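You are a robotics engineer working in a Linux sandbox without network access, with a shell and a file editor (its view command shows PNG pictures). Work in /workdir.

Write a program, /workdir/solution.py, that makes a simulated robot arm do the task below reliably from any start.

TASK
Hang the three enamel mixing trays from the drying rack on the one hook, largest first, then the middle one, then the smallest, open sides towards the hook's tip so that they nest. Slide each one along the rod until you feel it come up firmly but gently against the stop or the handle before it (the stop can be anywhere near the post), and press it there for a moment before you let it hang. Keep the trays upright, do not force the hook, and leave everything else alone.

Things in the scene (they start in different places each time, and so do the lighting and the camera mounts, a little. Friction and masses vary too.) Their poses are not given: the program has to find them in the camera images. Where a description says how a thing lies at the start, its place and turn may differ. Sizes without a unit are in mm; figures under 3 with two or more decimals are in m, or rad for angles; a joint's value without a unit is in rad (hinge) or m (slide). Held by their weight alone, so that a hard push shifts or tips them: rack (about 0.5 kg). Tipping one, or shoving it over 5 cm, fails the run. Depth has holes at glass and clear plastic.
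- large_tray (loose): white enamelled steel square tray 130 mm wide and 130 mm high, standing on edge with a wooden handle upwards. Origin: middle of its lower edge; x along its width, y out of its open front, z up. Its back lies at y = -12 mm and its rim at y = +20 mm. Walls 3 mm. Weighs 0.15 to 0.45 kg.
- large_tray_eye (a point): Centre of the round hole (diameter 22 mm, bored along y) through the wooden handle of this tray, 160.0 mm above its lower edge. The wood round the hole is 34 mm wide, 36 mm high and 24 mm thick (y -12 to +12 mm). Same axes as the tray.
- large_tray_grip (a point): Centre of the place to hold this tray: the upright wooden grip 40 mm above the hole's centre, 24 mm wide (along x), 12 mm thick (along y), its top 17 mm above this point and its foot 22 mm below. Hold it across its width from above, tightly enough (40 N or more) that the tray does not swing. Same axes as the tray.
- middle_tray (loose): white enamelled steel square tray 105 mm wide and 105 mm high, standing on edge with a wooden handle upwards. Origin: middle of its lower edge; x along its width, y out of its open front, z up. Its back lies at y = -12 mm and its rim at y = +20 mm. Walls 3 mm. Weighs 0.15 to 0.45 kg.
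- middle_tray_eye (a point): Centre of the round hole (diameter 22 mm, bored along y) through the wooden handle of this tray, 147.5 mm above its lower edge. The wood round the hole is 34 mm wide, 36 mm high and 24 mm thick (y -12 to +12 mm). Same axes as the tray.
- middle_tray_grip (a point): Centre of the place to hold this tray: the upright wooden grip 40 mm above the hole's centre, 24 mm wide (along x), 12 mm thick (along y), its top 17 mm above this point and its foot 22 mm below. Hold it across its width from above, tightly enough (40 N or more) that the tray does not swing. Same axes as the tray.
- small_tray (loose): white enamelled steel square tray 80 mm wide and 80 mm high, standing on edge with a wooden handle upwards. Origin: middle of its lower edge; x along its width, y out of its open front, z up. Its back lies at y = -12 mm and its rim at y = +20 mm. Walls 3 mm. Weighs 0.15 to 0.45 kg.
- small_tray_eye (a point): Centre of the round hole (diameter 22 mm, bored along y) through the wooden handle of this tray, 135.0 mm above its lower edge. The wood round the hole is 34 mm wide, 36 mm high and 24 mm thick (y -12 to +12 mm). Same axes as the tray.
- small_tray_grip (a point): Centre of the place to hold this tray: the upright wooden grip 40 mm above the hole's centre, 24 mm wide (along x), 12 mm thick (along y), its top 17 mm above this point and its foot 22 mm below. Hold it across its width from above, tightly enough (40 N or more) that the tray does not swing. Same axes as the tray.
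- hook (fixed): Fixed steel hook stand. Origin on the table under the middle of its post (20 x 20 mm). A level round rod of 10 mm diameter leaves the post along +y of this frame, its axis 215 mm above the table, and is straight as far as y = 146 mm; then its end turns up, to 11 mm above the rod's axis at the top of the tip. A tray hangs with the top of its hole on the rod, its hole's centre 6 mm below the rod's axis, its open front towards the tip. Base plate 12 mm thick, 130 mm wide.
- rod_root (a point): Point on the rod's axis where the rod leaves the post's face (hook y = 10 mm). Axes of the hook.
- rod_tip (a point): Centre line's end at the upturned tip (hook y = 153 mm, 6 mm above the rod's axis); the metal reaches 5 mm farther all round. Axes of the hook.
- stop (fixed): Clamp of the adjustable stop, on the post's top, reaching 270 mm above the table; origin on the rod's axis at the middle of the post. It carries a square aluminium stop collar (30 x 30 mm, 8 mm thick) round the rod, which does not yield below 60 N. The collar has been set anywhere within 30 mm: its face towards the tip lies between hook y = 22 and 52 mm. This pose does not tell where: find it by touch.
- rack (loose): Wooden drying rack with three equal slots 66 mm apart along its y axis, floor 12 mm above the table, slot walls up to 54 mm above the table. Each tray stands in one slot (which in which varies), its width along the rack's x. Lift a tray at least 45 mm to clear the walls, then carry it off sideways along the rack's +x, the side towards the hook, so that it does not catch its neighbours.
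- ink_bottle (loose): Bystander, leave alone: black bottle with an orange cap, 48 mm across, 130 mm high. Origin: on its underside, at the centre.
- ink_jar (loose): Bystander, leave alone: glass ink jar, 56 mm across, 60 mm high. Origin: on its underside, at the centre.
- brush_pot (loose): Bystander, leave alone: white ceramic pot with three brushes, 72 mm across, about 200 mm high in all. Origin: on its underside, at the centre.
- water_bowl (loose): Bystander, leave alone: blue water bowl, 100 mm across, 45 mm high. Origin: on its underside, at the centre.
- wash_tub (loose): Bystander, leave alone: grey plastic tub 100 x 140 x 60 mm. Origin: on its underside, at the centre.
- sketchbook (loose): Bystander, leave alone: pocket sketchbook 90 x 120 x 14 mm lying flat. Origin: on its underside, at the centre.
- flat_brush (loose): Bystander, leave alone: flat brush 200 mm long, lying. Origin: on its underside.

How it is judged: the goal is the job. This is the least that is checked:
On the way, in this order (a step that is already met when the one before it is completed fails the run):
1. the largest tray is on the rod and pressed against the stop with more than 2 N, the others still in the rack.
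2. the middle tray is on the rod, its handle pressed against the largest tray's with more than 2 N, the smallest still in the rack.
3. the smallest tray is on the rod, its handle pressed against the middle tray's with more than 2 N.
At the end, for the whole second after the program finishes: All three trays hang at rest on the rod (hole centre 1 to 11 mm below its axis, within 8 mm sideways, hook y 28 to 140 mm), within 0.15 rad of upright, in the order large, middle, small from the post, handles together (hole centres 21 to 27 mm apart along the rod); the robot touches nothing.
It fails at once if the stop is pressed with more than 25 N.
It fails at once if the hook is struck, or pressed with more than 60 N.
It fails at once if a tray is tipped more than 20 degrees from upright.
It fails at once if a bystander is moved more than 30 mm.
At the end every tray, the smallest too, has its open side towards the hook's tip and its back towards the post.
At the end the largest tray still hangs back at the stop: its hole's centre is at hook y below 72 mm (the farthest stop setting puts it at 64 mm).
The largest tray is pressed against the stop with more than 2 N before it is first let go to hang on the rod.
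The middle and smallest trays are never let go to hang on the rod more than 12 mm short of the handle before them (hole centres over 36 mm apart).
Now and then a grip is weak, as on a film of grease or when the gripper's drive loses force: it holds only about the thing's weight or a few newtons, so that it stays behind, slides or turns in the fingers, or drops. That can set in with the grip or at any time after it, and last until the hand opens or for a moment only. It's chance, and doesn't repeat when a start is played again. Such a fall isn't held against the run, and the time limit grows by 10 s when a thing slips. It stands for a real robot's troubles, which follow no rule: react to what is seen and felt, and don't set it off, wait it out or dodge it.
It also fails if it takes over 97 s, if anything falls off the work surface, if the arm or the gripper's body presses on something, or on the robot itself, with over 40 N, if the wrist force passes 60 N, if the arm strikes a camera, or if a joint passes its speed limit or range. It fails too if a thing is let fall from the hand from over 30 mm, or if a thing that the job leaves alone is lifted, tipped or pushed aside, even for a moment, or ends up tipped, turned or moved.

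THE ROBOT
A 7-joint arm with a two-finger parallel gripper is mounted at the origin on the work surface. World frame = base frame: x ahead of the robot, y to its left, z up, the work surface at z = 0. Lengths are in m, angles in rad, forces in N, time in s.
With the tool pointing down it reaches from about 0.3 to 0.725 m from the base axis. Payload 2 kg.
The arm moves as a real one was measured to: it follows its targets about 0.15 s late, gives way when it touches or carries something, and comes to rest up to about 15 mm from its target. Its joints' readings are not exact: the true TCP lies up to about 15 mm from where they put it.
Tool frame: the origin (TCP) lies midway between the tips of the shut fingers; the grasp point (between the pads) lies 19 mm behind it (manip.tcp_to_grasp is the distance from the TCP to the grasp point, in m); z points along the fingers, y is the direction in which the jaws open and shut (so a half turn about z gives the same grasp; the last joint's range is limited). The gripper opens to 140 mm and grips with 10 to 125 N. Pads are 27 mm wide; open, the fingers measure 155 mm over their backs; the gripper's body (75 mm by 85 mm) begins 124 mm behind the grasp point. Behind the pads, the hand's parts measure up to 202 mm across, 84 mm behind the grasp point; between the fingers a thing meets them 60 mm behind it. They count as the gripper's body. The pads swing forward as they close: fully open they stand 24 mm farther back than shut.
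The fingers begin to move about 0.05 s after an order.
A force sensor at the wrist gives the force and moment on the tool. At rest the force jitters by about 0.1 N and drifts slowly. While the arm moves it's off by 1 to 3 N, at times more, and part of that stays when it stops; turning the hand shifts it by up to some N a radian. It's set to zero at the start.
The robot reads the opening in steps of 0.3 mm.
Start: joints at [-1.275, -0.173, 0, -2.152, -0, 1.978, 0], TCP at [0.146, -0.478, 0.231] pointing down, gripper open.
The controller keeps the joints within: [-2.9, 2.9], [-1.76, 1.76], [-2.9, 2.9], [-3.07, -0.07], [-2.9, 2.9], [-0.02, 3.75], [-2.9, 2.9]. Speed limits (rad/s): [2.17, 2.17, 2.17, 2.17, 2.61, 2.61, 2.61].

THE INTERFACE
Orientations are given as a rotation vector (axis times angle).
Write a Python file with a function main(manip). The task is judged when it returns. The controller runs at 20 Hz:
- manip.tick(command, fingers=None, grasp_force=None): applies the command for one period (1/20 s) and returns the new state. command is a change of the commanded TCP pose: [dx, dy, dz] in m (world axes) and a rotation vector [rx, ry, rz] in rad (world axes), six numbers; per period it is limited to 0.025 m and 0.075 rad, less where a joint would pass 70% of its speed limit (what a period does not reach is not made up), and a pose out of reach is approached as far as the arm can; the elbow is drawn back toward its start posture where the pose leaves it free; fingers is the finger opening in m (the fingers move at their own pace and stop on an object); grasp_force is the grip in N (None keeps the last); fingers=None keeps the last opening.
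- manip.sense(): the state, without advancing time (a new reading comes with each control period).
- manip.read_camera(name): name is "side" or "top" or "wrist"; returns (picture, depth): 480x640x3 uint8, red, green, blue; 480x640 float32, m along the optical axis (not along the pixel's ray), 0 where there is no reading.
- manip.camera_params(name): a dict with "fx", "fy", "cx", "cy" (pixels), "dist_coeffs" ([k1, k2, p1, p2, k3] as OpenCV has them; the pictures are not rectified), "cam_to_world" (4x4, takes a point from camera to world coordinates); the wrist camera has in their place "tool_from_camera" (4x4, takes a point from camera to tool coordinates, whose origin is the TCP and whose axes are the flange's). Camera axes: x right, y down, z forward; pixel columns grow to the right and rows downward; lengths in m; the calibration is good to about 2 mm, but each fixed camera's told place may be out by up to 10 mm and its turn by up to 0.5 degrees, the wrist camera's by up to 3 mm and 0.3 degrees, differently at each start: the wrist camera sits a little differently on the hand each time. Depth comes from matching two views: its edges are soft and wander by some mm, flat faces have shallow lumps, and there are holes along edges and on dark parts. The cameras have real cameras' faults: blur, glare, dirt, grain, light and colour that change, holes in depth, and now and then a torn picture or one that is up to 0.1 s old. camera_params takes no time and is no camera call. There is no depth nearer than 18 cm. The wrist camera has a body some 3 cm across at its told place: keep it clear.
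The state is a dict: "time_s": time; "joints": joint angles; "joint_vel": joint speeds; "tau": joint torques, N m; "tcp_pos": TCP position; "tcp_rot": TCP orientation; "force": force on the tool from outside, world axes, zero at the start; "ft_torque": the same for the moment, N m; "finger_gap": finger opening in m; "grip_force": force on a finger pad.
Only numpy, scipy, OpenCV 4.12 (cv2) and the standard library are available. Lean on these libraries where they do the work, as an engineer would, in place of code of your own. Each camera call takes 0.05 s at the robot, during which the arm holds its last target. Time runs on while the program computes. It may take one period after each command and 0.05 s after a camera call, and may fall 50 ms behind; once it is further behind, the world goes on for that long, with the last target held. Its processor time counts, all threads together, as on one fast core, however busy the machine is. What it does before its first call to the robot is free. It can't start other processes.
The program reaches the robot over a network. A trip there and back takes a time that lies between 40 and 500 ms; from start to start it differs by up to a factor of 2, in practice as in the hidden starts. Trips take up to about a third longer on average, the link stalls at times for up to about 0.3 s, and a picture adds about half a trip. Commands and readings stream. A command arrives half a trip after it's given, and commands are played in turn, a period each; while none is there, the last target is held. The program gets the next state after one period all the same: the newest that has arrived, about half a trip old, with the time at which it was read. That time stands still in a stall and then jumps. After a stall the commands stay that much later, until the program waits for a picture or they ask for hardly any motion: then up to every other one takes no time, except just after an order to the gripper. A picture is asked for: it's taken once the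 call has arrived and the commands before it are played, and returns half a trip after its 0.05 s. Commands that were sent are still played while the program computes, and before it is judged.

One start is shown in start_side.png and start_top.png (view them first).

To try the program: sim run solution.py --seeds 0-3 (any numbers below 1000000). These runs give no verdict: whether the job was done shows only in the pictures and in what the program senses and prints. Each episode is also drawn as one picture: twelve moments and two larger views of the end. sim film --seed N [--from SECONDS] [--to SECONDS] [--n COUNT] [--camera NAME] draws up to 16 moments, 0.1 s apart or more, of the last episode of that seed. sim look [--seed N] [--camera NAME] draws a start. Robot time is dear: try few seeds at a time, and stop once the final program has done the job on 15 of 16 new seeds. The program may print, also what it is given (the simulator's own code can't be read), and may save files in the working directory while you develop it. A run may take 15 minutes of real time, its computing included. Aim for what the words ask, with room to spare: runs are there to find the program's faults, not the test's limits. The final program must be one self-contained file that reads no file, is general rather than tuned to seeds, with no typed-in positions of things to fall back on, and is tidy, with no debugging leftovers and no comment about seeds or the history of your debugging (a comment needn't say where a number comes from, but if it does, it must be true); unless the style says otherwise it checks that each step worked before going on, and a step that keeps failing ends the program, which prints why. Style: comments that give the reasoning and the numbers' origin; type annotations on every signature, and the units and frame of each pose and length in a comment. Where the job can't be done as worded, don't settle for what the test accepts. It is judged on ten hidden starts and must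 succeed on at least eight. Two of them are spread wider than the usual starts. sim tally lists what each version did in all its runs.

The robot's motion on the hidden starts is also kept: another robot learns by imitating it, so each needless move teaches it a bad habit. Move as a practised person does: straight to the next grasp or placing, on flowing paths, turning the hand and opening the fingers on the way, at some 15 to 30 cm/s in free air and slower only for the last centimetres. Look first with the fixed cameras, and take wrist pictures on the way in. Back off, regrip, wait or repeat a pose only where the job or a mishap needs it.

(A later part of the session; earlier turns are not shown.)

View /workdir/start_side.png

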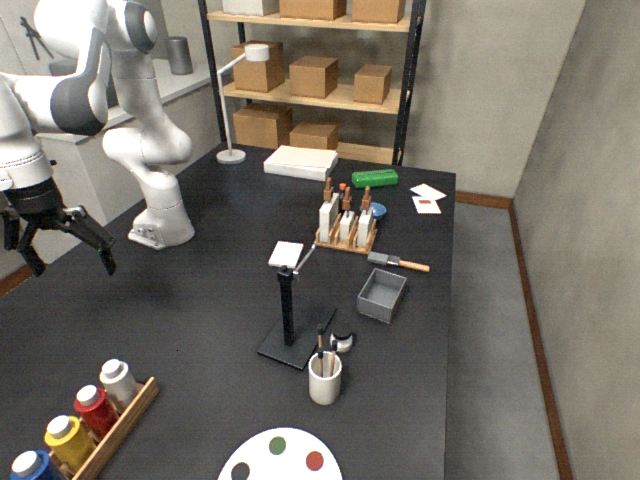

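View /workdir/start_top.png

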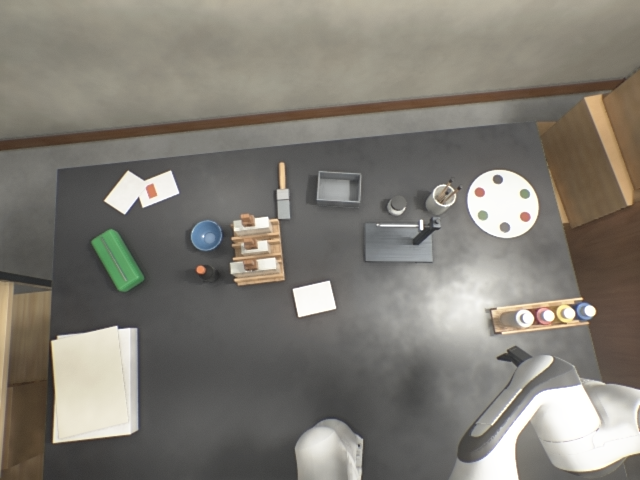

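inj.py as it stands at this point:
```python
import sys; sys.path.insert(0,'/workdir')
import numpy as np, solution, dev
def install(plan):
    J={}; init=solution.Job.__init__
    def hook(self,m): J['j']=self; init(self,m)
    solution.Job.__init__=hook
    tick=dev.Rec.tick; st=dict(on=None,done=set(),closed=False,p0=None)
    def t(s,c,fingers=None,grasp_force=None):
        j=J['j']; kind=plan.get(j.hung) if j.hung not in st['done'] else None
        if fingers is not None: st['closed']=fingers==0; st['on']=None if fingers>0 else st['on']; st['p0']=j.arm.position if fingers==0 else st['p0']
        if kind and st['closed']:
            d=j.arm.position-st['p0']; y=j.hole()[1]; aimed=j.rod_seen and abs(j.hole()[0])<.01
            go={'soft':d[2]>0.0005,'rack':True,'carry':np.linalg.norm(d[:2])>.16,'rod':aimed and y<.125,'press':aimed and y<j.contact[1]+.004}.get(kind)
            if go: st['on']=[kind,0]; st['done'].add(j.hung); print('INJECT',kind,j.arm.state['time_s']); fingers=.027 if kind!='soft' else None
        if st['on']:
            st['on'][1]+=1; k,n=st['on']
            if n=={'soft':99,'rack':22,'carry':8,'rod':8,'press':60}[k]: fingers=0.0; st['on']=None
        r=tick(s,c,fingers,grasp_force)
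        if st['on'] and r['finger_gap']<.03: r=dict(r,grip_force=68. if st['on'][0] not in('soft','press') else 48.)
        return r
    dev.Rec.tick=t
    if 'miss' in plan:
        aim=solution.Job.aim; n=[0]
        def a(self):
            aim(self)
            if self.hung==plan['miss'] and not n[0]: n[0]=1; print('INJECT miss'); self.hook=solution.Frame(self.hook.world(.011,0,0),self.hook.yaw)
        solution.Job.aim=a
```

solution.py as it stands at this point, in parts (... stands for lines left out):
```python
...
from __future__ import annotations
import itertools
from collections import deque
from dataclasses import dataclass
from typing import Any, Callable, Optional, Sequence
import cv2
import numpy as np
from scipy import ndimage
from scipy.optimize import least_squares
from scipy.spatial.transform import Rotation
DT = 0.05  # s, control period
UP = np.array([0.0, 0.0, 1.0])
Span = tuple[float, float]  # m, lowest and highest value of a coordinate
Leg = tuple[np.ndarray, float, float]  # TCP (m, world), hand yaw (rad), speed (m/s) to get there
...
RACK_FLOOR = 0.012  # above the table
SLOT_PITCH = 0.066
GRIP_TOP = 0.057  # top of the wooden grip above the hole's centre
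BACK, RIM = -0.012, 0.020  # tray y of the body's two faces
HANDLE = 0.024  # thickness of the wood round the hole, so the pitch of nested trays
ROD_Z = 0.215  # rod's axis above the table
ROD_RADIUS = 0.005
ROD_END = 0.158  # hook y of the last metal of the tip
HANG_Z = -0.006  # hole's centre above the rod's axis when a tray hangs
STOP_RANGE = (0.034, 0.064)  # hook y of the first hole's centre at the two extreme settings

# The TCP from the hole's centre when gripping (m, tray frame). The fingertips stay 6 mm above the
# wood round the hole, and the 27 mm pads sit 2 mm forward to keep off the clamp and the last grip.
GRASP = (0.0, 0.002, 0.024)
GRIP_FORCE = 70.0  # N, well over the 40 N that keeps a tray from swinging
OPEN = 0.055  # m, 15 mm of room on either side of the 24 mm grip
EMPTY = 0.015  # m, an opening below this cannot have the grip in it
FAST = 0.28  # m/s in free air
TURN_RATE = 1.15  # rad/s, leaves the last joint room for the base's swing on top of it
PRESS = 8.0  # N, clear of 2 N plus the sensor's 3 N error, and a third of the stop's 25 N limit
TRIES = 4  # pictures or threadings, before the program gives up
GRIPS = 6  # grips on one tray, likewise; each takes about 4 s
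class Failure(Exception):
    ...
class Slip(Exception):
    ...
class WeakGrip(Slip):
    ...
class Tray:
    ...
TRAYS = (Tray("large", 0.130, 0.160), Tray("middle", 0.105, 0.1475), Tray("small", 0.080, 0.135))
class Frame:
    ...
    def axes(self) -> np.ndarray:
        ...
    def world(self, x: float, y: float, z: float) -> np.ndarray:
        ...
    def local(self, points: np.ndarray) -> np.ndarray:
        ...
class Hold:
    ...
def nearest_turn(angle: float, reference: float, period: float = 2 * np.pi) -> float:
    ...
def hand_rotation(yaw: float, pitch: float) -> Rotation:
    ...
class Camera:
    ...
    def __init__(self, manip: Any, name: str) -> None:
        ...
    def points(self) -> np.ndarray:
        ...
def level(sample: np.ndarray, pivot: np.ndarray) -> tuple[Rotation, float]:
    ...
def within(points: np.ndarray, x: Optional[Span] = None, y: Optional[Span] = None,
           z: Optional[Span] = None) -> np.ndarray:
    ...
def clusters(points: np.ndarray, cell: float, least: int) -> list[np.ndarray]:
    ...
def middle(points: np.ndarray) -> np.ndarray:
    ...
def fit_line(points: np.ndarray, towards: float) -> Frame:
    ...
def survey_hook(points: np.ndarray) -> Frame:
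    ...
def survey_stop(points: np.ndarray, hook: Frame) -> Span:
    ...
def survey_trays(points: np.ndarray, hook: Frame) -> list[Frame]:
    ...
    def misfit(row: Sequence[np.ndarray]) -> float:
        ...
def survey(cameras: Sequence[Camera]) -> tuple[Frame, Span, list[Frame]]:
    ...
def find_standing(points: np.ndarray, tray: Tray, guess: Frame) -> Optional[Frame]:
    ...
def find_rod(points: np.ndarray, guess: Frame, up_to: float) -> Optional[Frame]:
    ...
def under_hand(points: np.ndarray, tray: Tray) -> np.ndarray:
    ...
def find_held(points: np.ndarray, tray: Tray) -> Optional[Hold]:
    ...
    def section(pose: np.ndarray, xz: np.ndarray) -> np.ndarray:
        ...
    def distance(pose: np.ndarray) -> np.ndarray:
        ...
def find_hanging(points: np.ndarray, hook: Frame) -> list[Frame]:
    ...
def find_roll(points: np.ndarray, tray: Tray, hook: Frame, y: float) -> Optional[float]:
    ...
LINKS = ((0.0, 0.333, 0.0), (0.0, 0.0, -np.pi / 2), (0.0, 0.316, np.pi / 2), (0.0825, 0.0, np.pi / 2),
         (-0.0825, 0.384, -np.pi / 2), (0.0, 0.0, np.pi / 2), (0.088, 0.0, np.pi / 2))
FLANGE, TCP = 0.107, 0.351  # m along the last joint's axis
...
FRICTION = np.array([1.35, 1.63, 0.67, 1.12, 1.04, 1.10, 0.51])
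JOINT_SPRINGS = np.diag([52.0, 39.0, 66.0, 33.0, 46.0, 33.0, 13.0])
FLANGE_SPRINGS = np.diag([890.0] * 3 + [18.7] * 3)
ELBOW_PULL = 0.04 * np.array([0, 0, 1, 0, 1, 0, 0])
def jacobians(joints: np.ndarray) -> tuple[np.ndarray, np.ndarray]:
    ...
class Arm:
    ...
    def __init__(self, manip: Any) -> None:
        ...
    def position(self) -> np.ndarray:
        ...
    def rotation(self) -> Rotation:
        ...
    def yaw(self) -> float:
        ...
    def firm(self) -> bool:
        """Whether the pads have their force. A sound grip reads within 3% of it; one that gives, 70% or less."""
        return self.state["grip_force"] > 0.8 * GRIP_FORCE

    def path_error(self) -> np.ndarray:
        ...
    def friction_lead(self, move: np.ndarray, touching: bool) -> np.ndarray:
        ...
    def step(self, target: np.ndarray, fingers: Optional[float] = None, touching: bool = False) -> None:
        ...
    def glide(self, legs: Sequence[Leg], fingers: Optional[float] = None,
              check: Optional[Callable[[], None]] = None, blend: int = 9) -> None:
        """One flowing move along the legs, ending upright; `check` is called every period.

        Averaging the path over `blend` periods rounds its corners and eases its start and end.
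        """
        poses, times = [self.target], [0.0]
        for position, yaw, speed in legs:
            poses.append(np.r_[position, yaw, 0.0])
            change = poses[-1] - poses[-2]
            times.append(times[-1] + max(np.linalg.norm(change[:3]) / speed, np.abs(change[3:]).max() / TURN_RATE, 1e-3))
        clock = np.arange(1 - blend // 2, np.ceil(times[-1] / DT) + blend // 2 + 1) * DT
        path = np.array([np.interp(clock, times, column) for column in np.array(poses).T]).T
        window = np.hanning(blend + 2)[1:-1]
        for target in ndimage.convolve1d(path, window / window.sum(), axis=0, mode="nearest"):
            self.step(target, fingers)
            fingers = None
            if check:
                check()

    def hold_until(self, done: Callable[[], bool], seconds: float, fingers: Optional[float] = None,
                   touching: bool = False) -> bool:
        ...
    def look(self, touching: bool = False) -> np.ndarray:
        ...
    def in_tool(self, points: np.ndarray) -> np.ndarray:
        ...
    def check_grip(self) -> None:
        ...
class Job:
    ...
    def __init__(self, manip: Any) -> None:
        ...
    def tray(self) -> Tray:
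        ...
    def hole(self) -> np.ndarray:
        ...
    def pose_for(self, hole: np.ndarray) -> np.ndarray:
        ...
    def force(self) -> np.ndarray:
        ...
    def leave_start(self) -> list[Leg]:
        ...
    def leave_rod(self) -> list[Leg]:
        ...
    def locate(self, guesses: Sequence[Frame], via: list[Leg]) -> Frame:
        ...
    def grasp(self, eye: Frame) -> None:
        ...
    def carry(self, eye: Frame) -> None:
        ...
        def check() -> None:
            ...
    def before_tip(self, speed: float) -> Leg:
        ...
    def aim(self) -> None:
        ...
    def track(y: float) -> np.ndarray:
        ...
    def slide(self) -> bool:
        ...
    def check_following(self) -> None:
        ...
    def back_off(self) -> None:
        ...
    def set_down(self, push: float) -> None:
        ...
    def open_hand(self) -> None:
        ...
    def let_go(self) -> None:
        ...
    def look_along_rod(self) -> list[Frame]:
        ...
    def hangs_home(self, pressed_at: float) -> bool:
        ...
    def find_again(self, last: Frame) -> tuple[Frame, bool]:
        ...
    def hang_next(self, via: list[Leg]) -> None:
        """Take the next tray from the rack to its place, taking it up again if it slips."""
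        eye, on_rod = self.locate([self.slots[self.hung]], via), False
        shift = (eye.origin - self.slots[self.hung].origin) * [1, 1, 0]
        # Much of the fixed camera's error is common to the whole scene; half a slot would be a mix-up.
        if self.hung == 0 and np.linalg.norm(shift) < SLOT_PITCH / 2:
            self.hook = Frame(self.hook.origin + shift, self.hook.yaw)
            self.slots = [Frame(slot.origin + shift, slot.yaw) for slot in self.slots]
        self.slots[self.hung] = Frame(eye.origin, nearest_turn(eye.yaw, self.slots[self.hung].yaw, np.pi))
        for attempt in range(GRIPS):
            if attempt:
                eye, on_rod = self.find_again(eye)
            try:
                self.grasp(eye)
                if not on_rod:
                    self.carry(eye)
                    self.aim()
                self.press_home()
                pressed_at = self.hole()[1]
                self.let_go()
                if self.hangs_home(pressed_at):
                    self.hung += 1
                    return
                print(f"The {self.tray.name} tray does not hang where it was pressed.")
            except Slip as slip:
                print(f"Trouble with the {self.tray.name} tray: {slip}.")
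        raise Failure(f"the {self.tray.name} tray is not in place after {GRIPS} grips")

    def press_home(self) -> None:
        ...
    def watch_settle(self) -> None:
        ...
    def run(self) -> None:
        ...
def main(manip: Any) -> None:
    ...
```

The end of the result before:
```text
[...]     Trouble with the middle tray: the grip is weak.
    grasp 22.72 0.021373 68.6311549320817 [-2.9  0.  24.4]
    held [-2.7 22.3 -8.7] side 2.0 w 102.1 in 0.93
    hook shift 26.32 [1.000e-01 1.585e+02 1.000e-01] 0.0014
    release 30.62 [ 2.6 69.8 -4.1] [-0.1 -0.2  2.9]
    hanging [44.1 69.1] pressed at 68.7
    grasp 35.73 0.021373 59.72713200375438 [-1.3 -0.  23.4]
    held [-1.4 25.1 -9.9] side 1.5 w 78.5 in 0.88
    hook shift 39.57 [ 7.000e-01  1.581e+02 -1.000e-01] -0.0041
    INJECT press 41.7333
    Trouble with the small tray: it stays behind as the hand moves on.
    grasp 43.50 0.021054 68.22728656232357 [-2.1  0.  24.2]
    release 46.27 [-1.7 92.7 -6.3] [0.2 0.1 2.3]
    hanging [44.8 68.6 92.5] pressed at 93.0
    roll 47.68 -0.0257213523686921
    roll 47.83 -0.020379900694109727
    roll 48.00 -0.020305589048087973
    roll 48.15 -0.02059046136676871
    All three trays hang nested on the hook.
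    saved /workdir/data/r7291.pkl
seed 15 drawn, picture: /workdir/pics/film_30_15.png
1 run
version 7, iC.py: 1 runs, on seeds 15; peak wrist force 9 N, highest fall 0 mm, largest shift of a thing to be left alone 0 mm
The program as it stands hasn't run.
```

```bash
cd /workdir; cp solution.py solution_dbg.py; python3 - <<'E'
s=''.join(l for l in open('solution.py') if not l.rstrip().endswith('# DBG'))
a='''                if self.hangs_home(pressed_at):
                    self.hung += 1
'''
assert a in s
s=s.replace(a,'''                if self.hangs_home(pressed_at):
                    print(f"The {self.tray.name} tray was pressed with {push:.0f} N and hangs at hook "
                          f"y = {1000 * (self.contact[0] - HANDLE):.1f} mm.")
                    self.hung += 1
''').replace("pressed_at = self.hole()[1]\n                self.let_go","pressed_at, push = self.hole()[1], self.force()[1]\n                self.let_go")
open('solution.py','w').write(s)
E
sed -i "s/d\[2\]>0.0005/d[2]>0.003/" inj.py
printf "import sys; sys.path.insert(0,'/workdir')\nimport inj,dev\ndef main(m):\n    inj.install({0:'soft',2:'soft'}); dev.main(m)\n" > iD.py
sim run iD.py --seeds 16; sim tally | tail -2; awk 'length>120{print FILENAME":"FNR": "length}' solution.py; sed -n '/^class Job/,$p' solution.py
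```

```text
seed 16: ran (46.32 s, 0.11 s of it while the program computed)
  peaks (forces smoothed over 0.04 s; joint_speed as a share of its limit): {'wrist_N': 22.11, 'joint_speed': 0.62}
  printed:
    INJECT soft 6.175
    The large tray was pressed with 9 N and hangs at hook y = 45.7 mm.
    The middle tray was pressed with 8 N and hangs at hook y = 71.0 mm.
    INJECT soft 32.35
    Trouble with the small tray: the grip gave way under its weight.
    The small tray was pressed with 8 N and hangs at hook y = 94.0 mm.
    All three trays hang nested on the hook.
    saved /workdir/data/r9357.pkl
seed 16 drawn, picture: /workdir/pics/film_31_16.png
1 run
version 8, iD.py: 1 runs, on seeds 16; peak wrist force 22 N, highest fall 0 mm, largest shift of a thing to be left alone 4 mm
The program as it stands hasn't run.
solution.py:522: 121
solution.py:773: 123
class Job:
    """The steps of the job, and what has been learnt about the scene so far."""

    def __init__(self, manip: Any) -> None:
        top, side = Camera(manip, "top"), Camera(manip, "side")
        self.arm = Arm(manip)
        # `contact` is the span of hook y (m) in which the next tray's hole should come to a stop.
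        self.hook, self.contact, self.slots = survey([top, top, side, top, side])
        self.rod_seen = False  # whether `hook` comes from the wrist camera yet
        self.hung = 0  # trays in place
        self.hold = Hold(np.zeros(3))
        self.no_force = np.zeros(3)  # N, world: the sensor's reading with the tray hanging free

    @property
    def tray(self) -> Tray:
        """The tray whose turn it is."""
        return TRAYS[self.hung]

    def hole(self) -> np.ndarray:
        """The centre of the held tray's hole (m, hook frame)."""
        return self.hook.local(self.arm.position + self.arm.rotation.apply(self.hold.hole))

    def pose_for(self, hole: np.ndarray) -> np.ndarray:
        """The hand pose that holds the tray square to the rod with its hole here (m, hook frame)."""
        angles = (self.hook.yaw, self.hold.pitch)
        return np.r_[self.hook.world(*hole) - hand_rotation(*angles).apply(self.hold.hole), angles]

    def force(self) -> np.ndarray:
        """The force on the held tray (N, hook frame); +y is resistance to sliding on."""
        return (self.arm.state["force"] - self.no_force) @ self.hook.axes

    def leave_start(self) -> list[Leg]:
        """The first leg to the rack: up, 60 mm clear of the hook's clamp, and wide of the robot's base."""
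        start, slot = self.arm.target, self.slots[0]
        over = start[:2] + 0.35 * (slot.origin[:2] - start[:2])
        over *= max(1.0, 0.4 / np.linalg.norm(over))
        return [(np.r_[over, 0.33], start[3] + 0.35 * (slot.yaw - start[3]), FAST)]

    def leave_rod(self) -> list[Leg]:
        """The first leg off a hanging tray: forwards and up, to 30 mm above the grips' tops."""
        x, y, z = self.hook.local(self.arm.target[:3])
        above = HANG_Z + GRIP_TOP + 0.03
        return [] if z > above - 0.01 else [(self.hook.world(x, y + 0.045, above), self.hook.yaw, 0.2)]

    def locate(self, guesses: Sequence[Frame], via: list[Leg]) -> Frame:
        """Fly in over the standing tray, trying these places in turn, and find it from just above."""
        for guess in guesses:
            for attempt in range(TRIES):
                # A little in front of the tray the fingers hide none of it; more so on a second look.
                view = guess.world(0, 0.02 + 0.012 * attempt, GRIP_TOP + 0.045 + 0.012 * attempt)
                self.arm.glide(via + [(view, guess.yaw, FAST)], OPEN)
                via = []
                eye = find_standing(self.arm.look(), self.tray, guess)
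                if eye is None:
                    continue
                bearing = float(np.arctan2(eye.origin[1], eye.origin[0]))
                eye = Frame(eye.origin, nearest_turn(eye.yaw, bearing))
                if abs(eye.yaw - bearing) > 2.85:  # the last joint's range is 2.9 rad
                    raise Failure(f"the {self.tray.name} tray faces a way that the hand cannot turn to")
                if abs(eye.yaw - guess.yaw) < 0.5:
                    return eye
                guess = eye  # turned a long way: turn the hand up here and look again
        raise Failure(f"the {self.tray.name} tray is not to be found standing upright")

    def grasp(self, eye: Frame) -> None:
        """Come down round the grip and shut the fingers on it."""
        arm, place = self.arm, eye.world(*GRASP)
        from_above = [(place + 0.035 * UP, eye.yaw, 0.16)] if arm.position[2] > place[2] + 0.02 else []
        arm.glide(from_above + [(place, eye.yaw, 0.10)], blend=7)
        arm.hold_until(lambda: np.linalg.norm(arm.position - place) < 0.0025, 1.5)
        if np.linalg.norm(arm.position - place) > 0.007:
            raise Slip("the hand did not get round the grip")
        # The jaws centre the tray, so only its y and z in the hand are open.
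        self.hold = Hold(arm.in_tool(eye.origin) * [1, 0, 1])
        arm.hold_until(lambda: arm.firm, 1.0, fingers=0.0, touching=True)
        arm.check_grip()
        if not arm.firm:
            raise WeakGrip("the grip is weak")

    def carry(self, eye: Frame) -> None:
        """Lift the tray, take it out sideways and turn it on the way to the rod's tip."""
        arm, slot = self.arm, self.slots[self.hung]
        # The slot leaves about 3 mm of play and the arm swings outwards by as much as it starts
        # upwards, so the first 20 mm are gentle and lean 1.5 mm towards the robot.
        place = arm.target[:2] * (1 - 0.0015 / np.linalg.norm(arm.target[:2]))
        # 75 mm over the rack's floor: the rounded corner then begins above the slots' walls.
        lifted = np.r_[place, slot.origin[2] + GRASP[2] + 0.075]
        legs = [(np.r_[place, arm.target[2] + 0.02], eye.yaw, 0.10), (lifted, eye.yaw, 0.18)]
        # No turning until the tray is past the widest neighbour left in the rack.
        clear = (self.tray.size + max((tray.size for tray in TRAYS[self.hung + 1:]), default=0.0)) / 2
        out = clear - slot.local(eye.origin)[0]
        if out > 0:
            legs.append((lifted + out * slot.axes[:, 0], eye.yaw, FAST))
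        gripped_at = arm.target[:3]

        def check() -> None:
            arm.check_grip()
            # Once out of the slot, the rod is the safest place to put a weakly held tray down.
            if not arm.firm and np.linalg.norm(arm.target[:3] - gripped_at) < 0.04:
                raise WeakGrip("the grip gave way under its weight")

        try:
            arm.glide(legs + [self.before_tip(FAST)], check=check)
        except WeakGrip:
            arm.glide([(gripped_at, eye.yaw, 0.15)], check=arm.check_grip, blend=5)
            arm.hold_until(lambda: arm.position[2] < gripped_at[2] + 0.003 and arm.speed < 0.02, 0.8)
            raise

    def before_tip(self, speed: float) -> Leg:
        """The leg that ends with the tray's back 25 mm from the tip, or 40 mm if that is only roughly known."""
        gap, height = (0.025, 0.008) if self.rod_seen else (0.040, 0.016)
        return self.pose_for(np.array([0.0, ROD_END - BACK + gap, height]))[:3], self.hook.yaw, speed

    def aim(self) -> None:
        """Measure the rod and the held tray in one picture."""
        arm = self.arm
        for attempt in range(TRIES):
            points = arm.look()
            arm.check_grip()
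            in_tool = arm.in_tool(points)
            hook = find_rod(points, self.hook, self.hole()[1] + BACK - 0.008)
            hold = find_held(in_tool, self.tray)
            if hold is None and attempt:
                if len(under_hand(in_tool, self.tray)) < 100:
                    raise Slip("it is no longer under the hand")
                hold = self.hold  # there, but too patchy to measure: go by how it was gripped
            if hook is not None and hold is not None:
                self.hook, self.hold, self.rod_seen = hook, hold, True
                # The sensor's offset turns with the hand, so it is only now that it can be zeroed.
                self.no_force = arm.state["force"]
                return
            # Holes in the depth depend on the viewpoint.
            arm.glide([(arm.target[:3] + self.hook.axes @ [0.0, 0.008, 0.004], self.hook.yaw, 0.1)], blend=5)
        raise Failure("the rod's tip is not to be seen")

    @staticmethod
    def track(y: float) -> np.ndarray:
        """Where the hole's centre should be at hook y (m, hook frame).

        It meets the tip centred on it, runs midway between tip and rod while both are in the 24 mm
        long hole, and then sinks almost onto the rod, where the bodies nest with room all round.
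        """
        return np.array([0.0, y, np.interp(y, [0.124, 0.140, 0.158, 0.170], [-0.004, 0.003, 0.003, 0.005])])

    def slide(self) -> bool:
        """Thread the tray on and slide it until it has been pressed home for half a second.

        Returns False if it comes up against something too early, or gets nowhere in 12 s.
        """
        arm, (nearest, farthest) = self.arm, self.contact
        y = self.hole()[1]
        lined_up = y < ROD_END  # already on the rod after a new grip
        gate = ROD_END - BACK + 0.006  # hook y that is not passed until the hole is in line
        start, offset = arm.target - self.pose_for(self.track(y)), np.zeros(3)
        easing = max(6, int(np.linalg.norm(start[:3]) / 0.002))  # periods in which to get onto the track
        speed, pressed, checked_at = 0.0, 0, np.inf
        for tick in range(round(12 / DT)):
            force, hole = self.force(), self.hole()
            arm.check_grip()
            if force[1] > 5.0 and hole[1] > max(farthest, STOP_RANGE[1] if self.hung == 0 else 0.0) + 0.007:
                return False
            pressed = pressed + arm.fresh if force[1] > 0.7 * PRESS and arm.speed < 0.015 else 0
            if pressed >= 10:
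                return True
            # A weakly held tray tips in the fingers at 2 degrees per mm instead of pushing back, so then
            # the hand creeps and is suspicious from the first place where the tray may have stopped.
            creep, suspect = (0.025, nearest - 0.004) if arm.firm else (0.012, farthest - 0.002)
            if hole[1] < min(suspect, checked_at - 0.002):
                self.check_following()
                checked_at = self.hole()[1]

            # 50 mm/s over the tip, 120 along the bare rod, and 25 from 8 mm before the contact: the arm's
            # spring of about 0.5 N/mm then adds only some 4 N while the news of a touch is on its way.
            limit = min(np.interp(y, [0.130, 0.150, gate, gate + 0.015], [0.12, 0.05, 0.05, 0.10]),
                        np.interp(y - farthest, [0.008, 0.030], [creep, 0.12]))
            limit *= np.clip((PRESS - force[1]) / 4.0, 0.0, 1.0)
            # The hole has 6 mm of play; half is left for the errors of the picture.
            lined_up |= hole[1] < gate + 0.015 and np.linalg.norm(hole - self.track(hole[1])) < 0.003
            if not lined_up:
                limit = min(limit, max(y - gate, 0.0) * 5.0)
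            speed = min(limit, speed + 0.02) if arm.fresh else 0.0
            y -= speed * DT
            # Give way to the rod, sideways and up or down, at 2 mm/s for each N above the sensor's noise.
            offset += 0.002 * DT * (force - np.clip(force, -2.0, 2.0)) * [1, 0, 1] * arm.fresh
            offset = np.clip(offset, -0.005, 0.005)
            blend = 0.5 + 0.5 * np.cos(np.pi * min(1.0, (tick + 1) / easing))
            arm.step(self.pose_for(self.track(y) + offset) + blend * start, touching=force[1] > 2.5)
        return False

    def check_following(self) -> None:
        """The hand is past where the tray should have stopped: raise Slip unless the tray came along."""
        if self.hung == 0 and self.hole()[1] > STOP_RANGE[0] - 0.006:  # the stop may just be farther back
            hold = find_held(self.arm.in_tool(self.arm.look(touching=True)), self.tray)
            if hold is None or hold.hole[0] - self.hold.hole[0] < 0.0035:
                return
        self.set_down(-0.002)  # lets a tipped tray come upright again
        raise Slip("it stays behind as the hand moves on")

    def back_off(self) -> None:
        """Draw the tray back off the rod the way it came."""
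        start = self.hole()[1]
        legs = [(self.pose_for(self.track(y))[:3], self.hook.yaw, 0.05) for y in (0.124, 0.140, 0.158, 0.175) if y > start]
        self.arm.glide(legs + [self.before_tip(0.08)], check=self.arm.check_grip, blend=5)

    def set_down(self, push: float) -> None:
        """Lower the tray onto the rod and bring the target back to `push` (m) beyond where the hand is."""
        x, y, _ = self.hole()
        start, end = self.arm.target, self.pose_for(np.array([x, y - push, HANG_Z - 0.001]))
        for share in np.linspace(0.0, 1.0, 9)[1:]:
            self.arm.step(start + share * (end - start), touching=True)

    def open_hand(self) -> None:
        """Open the fingers and wait until they are clear of the grip."""
        arm = self.arm
        if not arm.hold_until(lambda: arm.state["finger_gap"] > OPEN - 0.008, 2.0, fingers=OPEN, touching=True):
            raise Failure("the fingers do not open")

    def let_go(self) -> None:
        """Let the pressed tray hang, so that nothing springs or swings as the fingers open."""
        arm = self.arm
        self.set_down(0.006)  # leaves a push of about 2 N, which keeps the handles together
        if self.tray is TRAYS[-1]:
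            # A tray let go 1 mm off the rod's middle rocks for seconds, and no later tray will stop this
            # one. With the fingers parting at 5 mm/s it leans on a pad until it hangs plumb.
            for opening in np.arange(0.023, 0.028, 0.005 * DT):
                arm.step(arm.target, float(opening), touching=True)
        self.open_hand()

    def look_along_rod(self) -> list[Frame]:
        """The hanging trays in a new picture, from the post outwards; empty if this tray is not the last."""
        hanging = find_hanging(self.arm.look(touching=True), self.hook)
        present = hanging and self.hook.local(hanging[-1].origin)[1] > self.contact[0] - HANDLE / 2
        return hanging if present else []

    def hangs_home(self, pressed_at: float) -> bool:
        """Whether a picture shows the tray hanging where it was pressed (m, hook y), handles together."""
        self.contact = (pressed_at, pressed_at)
        for attempt in range(2):
            if attempt:  # from above, where nothing is hidden by the hand
                self.arm.glide(self.leave_rod())
            ys = [self.hook.local(eye.origin)[1] for eye in self.look_along_rod()]
            gaps = np.diff(ys) / np.maximum(1, np.round(np.diff(ys) / HANDLE))  # a grip may go unseen
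            if ys and ys[-1] < pressed_at + 0.005 and np.all(gaps < HANDLE + 0.0025):
                self.contact = (ys[-1] + HANDLE, ys[-1] + HANDLE)
                return True
        return False

    def find_again(self, last: Frame) -> tuple[Frame, bool]:
        """After a mishap open the hand and find the tray; also says whether it hangs on the rod.

        `last` is where it was last gripped.
        """
        arm, slot = self.arm, self.slots[self.hung]
        lost = Frame(np.r_[arm.position[:2], slot.origin[2]], nearest_turn(arm.yaw, arm.target[3]))
        x, y, _ = self.hook.local(lost.origin)
        self.open_hand()
        if abs(x) < 0.03 and y < ROD_END + HANDLE / 2:
            for attempt in range(TRIES):
                if attempt:  # it may be hidden by the hand
                    arm.glide(self.leave_rod())
                if hanging := self.look_along_rod():
                    return hanging[-1], True
            raise Failure(f"the {self.tray.name} tray was lost at the rod and does not hang on it")
        if np.linalg.norm(arm.position - last.world(*GRASP)) < 0.006:  # the fingers are still round it
            return last, False
        at_rack = np.linalg.norm(lost.origin - slot.origin) < 0.08
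        return self.locate([slot] if at_rack else [lost, slot], []), False

    def hang_next(self, via: list[Leg]) -> None:
        """Take the next tray from the rack to its place, taking it up again if it slips."""
        eye, on_rod = self.locate([self.slots[self.hung]], via), False
        shift = (eye.origin - self.slots[self.hung].origin) * [1, 1, 0]
        # Much of the fixed camera's error is common to the whole scene; half a slot would be a mix-up.
        if self.hung == 0 and np.linalg.norm(shift) < SLOT_PITCH / 2:
            self.hook = Frame(self.hook.origin + shift, self.hook.yaw)
            self.slots = [Frame(slot.origin + shift, slot.yaw) for slot in self.slots]
        self.slots[self.hung] = Frame(eye.origin, nearest_turn(eye.yaw, self.slots[self.hung].yaw, np.pi))
        for attempt in range(GRIPS):
            if attempt:
                eye, on_rod = self.find_again(eye)
            try:
                self.grasp(eye)
                if not on_rod:
                    self.carry(eye)
                    self.aim()
                self.press_home()
                pressed_at, push = self.hole()[1], self.force()[1]
                self.let_go()
                if self.hangs_home(pressed_at):
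                    print(f"The {self.tray.name} tray was pressed with {push:.0f} N and hangs at hook "
                          f"y = {1000 * (self.contact[0] - HANDLE):.1f} mm.")
                    self.hung += 1
                    return
                print(f"The {self.tray.name} tray does not hang where it was pressed.")
            except Slip as slip:
                print(f"Trouble with the {self.tray.name} tray: {slip}.")
        raise Failure(f"the {self.tray.name} tray is not in place after {GRIPS} grips")

    def press_home(self) -> None:
        """Slide the held tray home; if it catches on the way, draw back, aim again and retry."""
        for _ in range(TRIES):
            if self.slide():
                return
            print(f"The {self.tray.name} tray caught on its way along the rod.")
            self.back_off()
            self.aim()
        raise Failure(f"the {self.tray.name} tray keeps catching on the rod")

    def watch_settle(self) -> None:
        """Return once the last tray rocks by under 8 mrad either way, 1 mm at its lower edge."""
        rolls: deque[float] = deque(maxlen=4)  # four pictures span most of the 0.65 s swing
        deadline = self.arm.state["time_s"] + 12.0  # the swing halves about every 3 s
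        while self.arm.state["time_s"] < deadline:
            roll = find_roll(self.arm.look(touching=True), TRAYS[-1], self.hook, self.contact[0] - HANDLE)
            if roll is not None:
                rolls.append(roll)
            if len(rolls) == rolls.maxlen and np.ptp(rolls) < 0.016:
                return
        raise Failure("all trays hang, but the last was not seen to come to rest")

    def run(self) -> None:
        """The whole job."""
        via = self.leave_start()
        for _ in TRAYS:
            self.hang_next(via)
            via = self.leave_rod()
        self.arm.glide(via)
        self.watch_settle()


def main(manip: Any) -> None:
    try:
        Job(manip).run()
        print("All three trays hang nested on the hook.")
    except Failure as failure:
        print(f"Stopped: {failure}.")
```

```bash
cd /workdir; python3 - <<'E'
import pickle,numpy as np
np.set_printoptions(precision=1,suppress=True,linewidth=200)
L=pickle.load(open('data/r9357.pkl','rb'))['log']
for l in L:
    s=l[0]
    if 31.8<s['time_s']<34.6: print('%.2f'%s['time_s'],s['tcp_pos']*1e3,l[3][:3]*1e3,s['force'],'%.1f %.1f'%(s['finger_gap']*1e3,s['grip_force']))
L=pickle.load(open('data/r29313.pkl','rb'))['log']
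for l in L:
    s=l[0]
    if 30.5<s['time_s']<31.1: print('%.2f'%s['time_s'],s['tcp_pos']*1e3,l[3][:3]*1e3,'%.1f'%(s['grip_force']))
E
```

```text
31.83 [557.2 244.9 182.1] [555.9 245.9 170.2] [4.  4.8 1.2] 24.2 0.6
31.90 [557.8 245.2 182.7] [555.9 245.9 170.2] [ 4.   2.8 -1.2] 21.1 69.4
31.95 [557.8 245.1 182.5] [555.9 245.8 170.3] [3.  2.6 0.7] 21.1 69.5
32.00 [557.8 245.  182.5] [555.8 245.8 170.7] [3.6 2.9 2.2] 21.1 69.7
32.05 [557.8 245.  182.4] [555.8 245.8 171.8] [3.5 3.4 2.2] 21.1 69.7
32.10 [557.8 245.  182.5] [555.6 245.7 173.8] [3.5 3.3 2.7] 21.1 69.8
32.14 [557.8 245.1 182.5] [555.4 245.7 176.9] [3.4 2.6 2.3] 21.1 69.8
32.19 [557.6 245.1 182.4] [555.2 245.5 181.1] [4.2 2.6 1.3] 21.1 69.7
32.24 [557.5 245.1 182.5] [555.  245.4 186.5] [ 4.2  2.5 -0.1] 21.1 69.6
32.29 [557.2 244.8 182.6] [554.8 245.4 193. ] [ 3.8  2.7 -1.2] 21.1 69.5
32.35 [556.4 244.5 183.1] [554.6 245.3 200.4] [ 3.7  2.7 -2.2] 21.1 69.4
32.40 [556.2 244.4 184.5] [554.5 245.3 208.5] [ 4.1  2.4 -2.8] 21.1 69.4
32.45 [556.6 244.6 187.6] [554.6 245.3 207.9] [ 4.4  3.1 -3.1] 21.1 69.4
32.50 [557.  244.8 192.5] [554.6 245.3 205.4] [ 3.9  2.8 -3.4] 21.1 69.4
32.55 [557.3 245.1 199. ] [554.8 245.4 200.4] [ 3.3  3.2 -1.8] 21.1 69.4
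32.60 [557.6 245.4 206.9] [555.1 245.5 193.5] [ 3.   3.3 -0.4] 21.1 69.4
32.65 [558.4 246.2 213.9] [555.3 245.6 186. ] [3.8 3.2 1.3] 21.1 69.4
32.69 [559.1 246.9 217.1] [555.6 245.7 179.1] [2.9 2.7 2.1] 21.1 69.4
32.75 [558.  247.  216.5] [555.7 245.8 173.9] [5.2 3.7 1.8] 21.1 69.4
32.80 [555.4 245.9 212.1] [555.8 245.8 171.1] [3.7 2.3 0.6] 21.1 69.4
32.85 [554.2 245.3 205.4] [555.9 245.8 170.3] [ 3.9  2.3 -0.4] 21.1 69.4
32.90 [553.6 244.8 197.4] [555.9 245.9 170.2] [ 4.1  2.6 -1.7] 21.1 69.4
32.95 [553.2 244.4 189. ] [555.9 245.9 170.2] [ 5.2  2.6 -2.3] 21.1 69.4
33.00 [553.4 244.3 182. ] [555.9 245.9 170.2] [-17.   -5.7  98.5] 21.1 84.0
33.05 [555.1 244.8 182.9] [555.9 245.9 170.2] [4.1 2.3 0. ] 21.1 69.4
33.10 [554.8 244.8 182.4] [555.9 245.9 170.2] [4.1 1.9 0.9] 21.1 69.6
33.15 [554.7 245.  182.4] [555.9 245.9 170.2] [3.3 2.1 5.2] 21.1 70.1
33.19 [554.7 245.1 182.4] [555.9 245.9 170.2] [3.4 2.1 5.2] 21.1 70.0
33.25 [554.8 245.  182.4] [555.9 245.9 170.2] [3.6 2.1 4.7] 21.1 70.0
33.30 [554.5 245.1 181.9] [555.9 245.9 170.2] [ 4.1  3.  -0. ] 30.9 0.0
33.35 [554.  245.1 181.3] [555.9 245.9 170.2] [4.  2.7 0.3] 43.4 0.0
33.40 [553.6 245.1 180.9] [555.9 245.9 170.2] [3.6 2.8 0.2] 53.9 0.0
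33.45 [553.5 245.1 180.8] [555.9 245.9 170.2] [3.7 3.  0.3] 54.9 0.0
33.50 [553.6 245.1 180.9] [555.9 245.9 170.2] [3.6 2.7 0.3] 54.9 0.0
33.55 [553.6 244.9 180.8] [555.9 245.9 170.2] [3.8 2.9 0.4] 54.9 0.0
33.60 [553.7 244.7 180.8] [555.9 245.9 170.2] [3.7 3.1 0.3] 54.9 0.0
33.64 [553.7 244.6 180.8] [555.9 245.9 170.2] [3.7 2.4 0.3] 54.9 0.0
33.69 [553.9 244.5 180.8] [555.9 245.9 170.2] [3.7 2.6 0.3] 54.9 0.0
33.75 [554.3 244.6 180.9] [555.9 245.9 170.2] [3.3 2.4 0.4] 54.9 0.0
33.80 [554.7 244.9 181.1] [555.9 245.9 170.2] [3.6 2.6 0.4] 54.9 0.0
33.85 [555.  245.2 181.2] [555.9 245.9 170.2] [3.8 2.7 0.3] 54.9 0.0
33.90 [555.1 245.4 181.2] [555.9 245.9 170.2] [3.6 2.8 0.3] 54.9 0.0
33.95 [555.2 245.5 181.2] [555.9 245.9 170.2] [3.5 2.9 0.3] 45.0 0.0
34.00 [555.2 245.4 181.2] [555.9 245.9 170.2] [3.6 2.8 0.2] 32.5 0.0
34.05 [555.5 245.3 181.4] [555.9 245.9 170.2] [4.9 2.1 3.7] 21.4 58.2
34.10 [555.9 245.2 181.7] [555.9 245.8 170.3] [ 3.4  2.7 -1.1] 21.1 68.8
34.15 [555.9 245.  181.6] [555.8 245.8 170.7] [3.8 3.2 1.9] 21.1 69.1
34.20 [555.9 245.  181.6] [555.8 245.8 171.8] [3.8 3.3 2.2] 21.1 69.1
34.25 [555.8 245.1 181.6] [555.6 245.7 173.8] [3.8 3.  2.2] 21.1 69.1
34.30 [555.8 245.1 181.6] [555.4 245.7 176.9] [3.7 2.8 2.6] 21.1 69.1
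34.35 [555.8 245.1 181.6] [555.2 245.5 181.1] [3.6 2.7 2.1] 21.1 69.1
34.38 [555.9 245.2 181.7] [555.  245.4 186.5] [3.5 2.6 0.9] 21.1 69.0
34.45 [555.9 245.4 181.8] [554.8 245.4 193. ] [ 3.9  2.7 -1.2] 21.1 68.9
34.49 [556.  245.6 182.1] [554.6 245.3 200.4] [ 3.7  2.7 -2.2] 21.1 68.9
34.55 [556.4 246.  183.6] [554.5 245.3 208.5] [ 3.3  2.9 -2.9] 21.1 68.8
30.51 [406.2 272.9 176.7] [406.8 272.  170.2] 0.0
30.57 [406.5 273.3 177.1] [406.8 272.  170.2] 68.2
30.61 [406.4 273.4 177.2] [406.8 272.  170.3] 68.3
30.66 [406.4 273.4 177.4] [406.8 271.9 170.8] 68.3
30.71 [406.5 273.5 177.6] [406.7 271.9 171.8] 68.5
30.76 [406.5 273.3 177.7] [406.6 271.8 173.8] 68.0
30.81 [406.8 272.9 177.7] [406.4 271.7 176.9] 68.0
30.86 [407.  272.5 177.8] [406.2 271.6 181.2] 68.0
30.91 [407.  272.1 178. ] [406.  271.4 186.6] 51.4
30.96 [407.  272.  178.7] [405.8 271.3 193.1] 48.3
31.01 [407.1 272.1 180.2] [405.7 271.2 200.4] 47.8
31.06 [407.3 272.4 182.9] [405.6 271.2 208.6] 47.7
```

```bash
cd /workdir; python3 - <<'E'
s=open('solution.py').read()
def rep(a,b):
    global s
    assert s.count(a)==1,a
    s=s.replace(a,b)
rep('''            arm.glide([(gripped_at, eye.yaw, 0.15)], check=arm.check_grip, blend=5)
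''','''            # Set it back, slowly for the last centimetre: enamel on wood lands hard.
            low = np.r_[gripped_at[:2], min(arm.target[2], gripped_at[2] + 0.01)]
            arm.glide([(low, eye.yaw, 0.06), (gripped_at, eye.yaw, 0.02)], check=arm.check_grip)
''')
rep('''        legs = [(self.pose_for(self.track(y))[:3], self.hook.yaw, 0.05) for y in (0.124, 0.140, 0.158, 0.175) if y > start]
''','''        legs = [(self.pose_for(self.track(y))[:3], self.hook.yaw, 0.05) for y in TRACK_Y if y > start]
''')
rep("np.interp(y, [0.124, 0.140, 0.158, 0.170], [-0.004, 0.003, 0.003, 0.005])","np.interp(y, TRACK_Y, TRACK_Z)")
rep('''        """Where the hole's centre should be at hook y (m, hook frame).

        It meets the tip centred on it, runs midway between tip and rod while both are in the 24 mm
        long hole, and then sinks almost onto the rod, where the bodies nest with room all round.
        """
''','''        """Where the hole's centre should be at hook y (m, hook frame)."""
''')
rep('''GRIP_FORCE = 70.0''','''# The way of the hole's centre (m, hook frame), read from the right: it meets the tip about centred on
# it, runs midway between tip and rod while both are in the 24 mm long hole, and then sinks almost
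# onto the rod, where the bodies nest with room all round.
TRACK_Y = (0.124, 0.140, 0.158, 0.170)
TRACK_Z = (-0.004, 0.003, 0.003, 0.005)
GRIP_FORCE = 70.0''')
rep('''            times.append(times[-1] + max(np.linalg.norm(change[:3]) / speed, np.abs(change[3:]).max() / TURN_RATE, 1e-3))
''','''            duration = max(np.linalg.norm(change[:3]) / speed, np.abs(change[3:]).max() / TURN_RATE, 1e-3)
            times.append(times[-1] + duration)
''')
rep("# Holes in the depth depend on the viewpoint.","# Look again from a little farther back, in case the tray was too near the tip to tell them apart.")
rep('''"""Whether the pads have their force. A sound grip reads within 3% of it; one that gives, 70% or less."""''','''"""Whether the pads have their force. Sound grips measured 97% of it, those that gave way about 70%."""''')
open('solution.py','w').write(s)
E
sed -i "s/d\[2\]>0.003/(j.arm.target[2]-st['p0'][2]>0.012)/" inj.py; echo "# v2" >> iD.py
sim run iD.py --seeds 16; sim tally | tail -2
```

```text
seed 16: ran (51.76 s, 0.12 s of it while the program computed)
  peaks (forces smoothed over 0.04 s; joint_speed as a share of its limit): {'wrist_N': 9.36, 'joint_speed': 0.62}
  printed:
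    INJECT soft 5.925
    Trouble with the large tray: the grip gave way under its weight.
    The large tray was pressed with 8 N and hangs at hook y = 44.7 mm.
    The middle tray was pressed with 8 N and hangs at hook y = 70.9 mm.
    INJECT soft 34.7583
    Trouble with the small tray: the grip gave way under its weight.
    Trouble with the small tray: the grip gave way under its weight.
    The small tray was pressed with 10 N and hangs at hook y = 93.4 mm.
    All three trays hang nested on the hook.
    saved /workdir/data/r10942.pkl
seed 16 drawn, picture: /workdir/pics/film_32_16.png
1 run
version 9, iD.py: 1 runs, on seeds 16; peak wrist force 9 N, highest fall 0 mm, largest shift of a thing to be left alone 0 mm
The program as it stands hasn't run.
```

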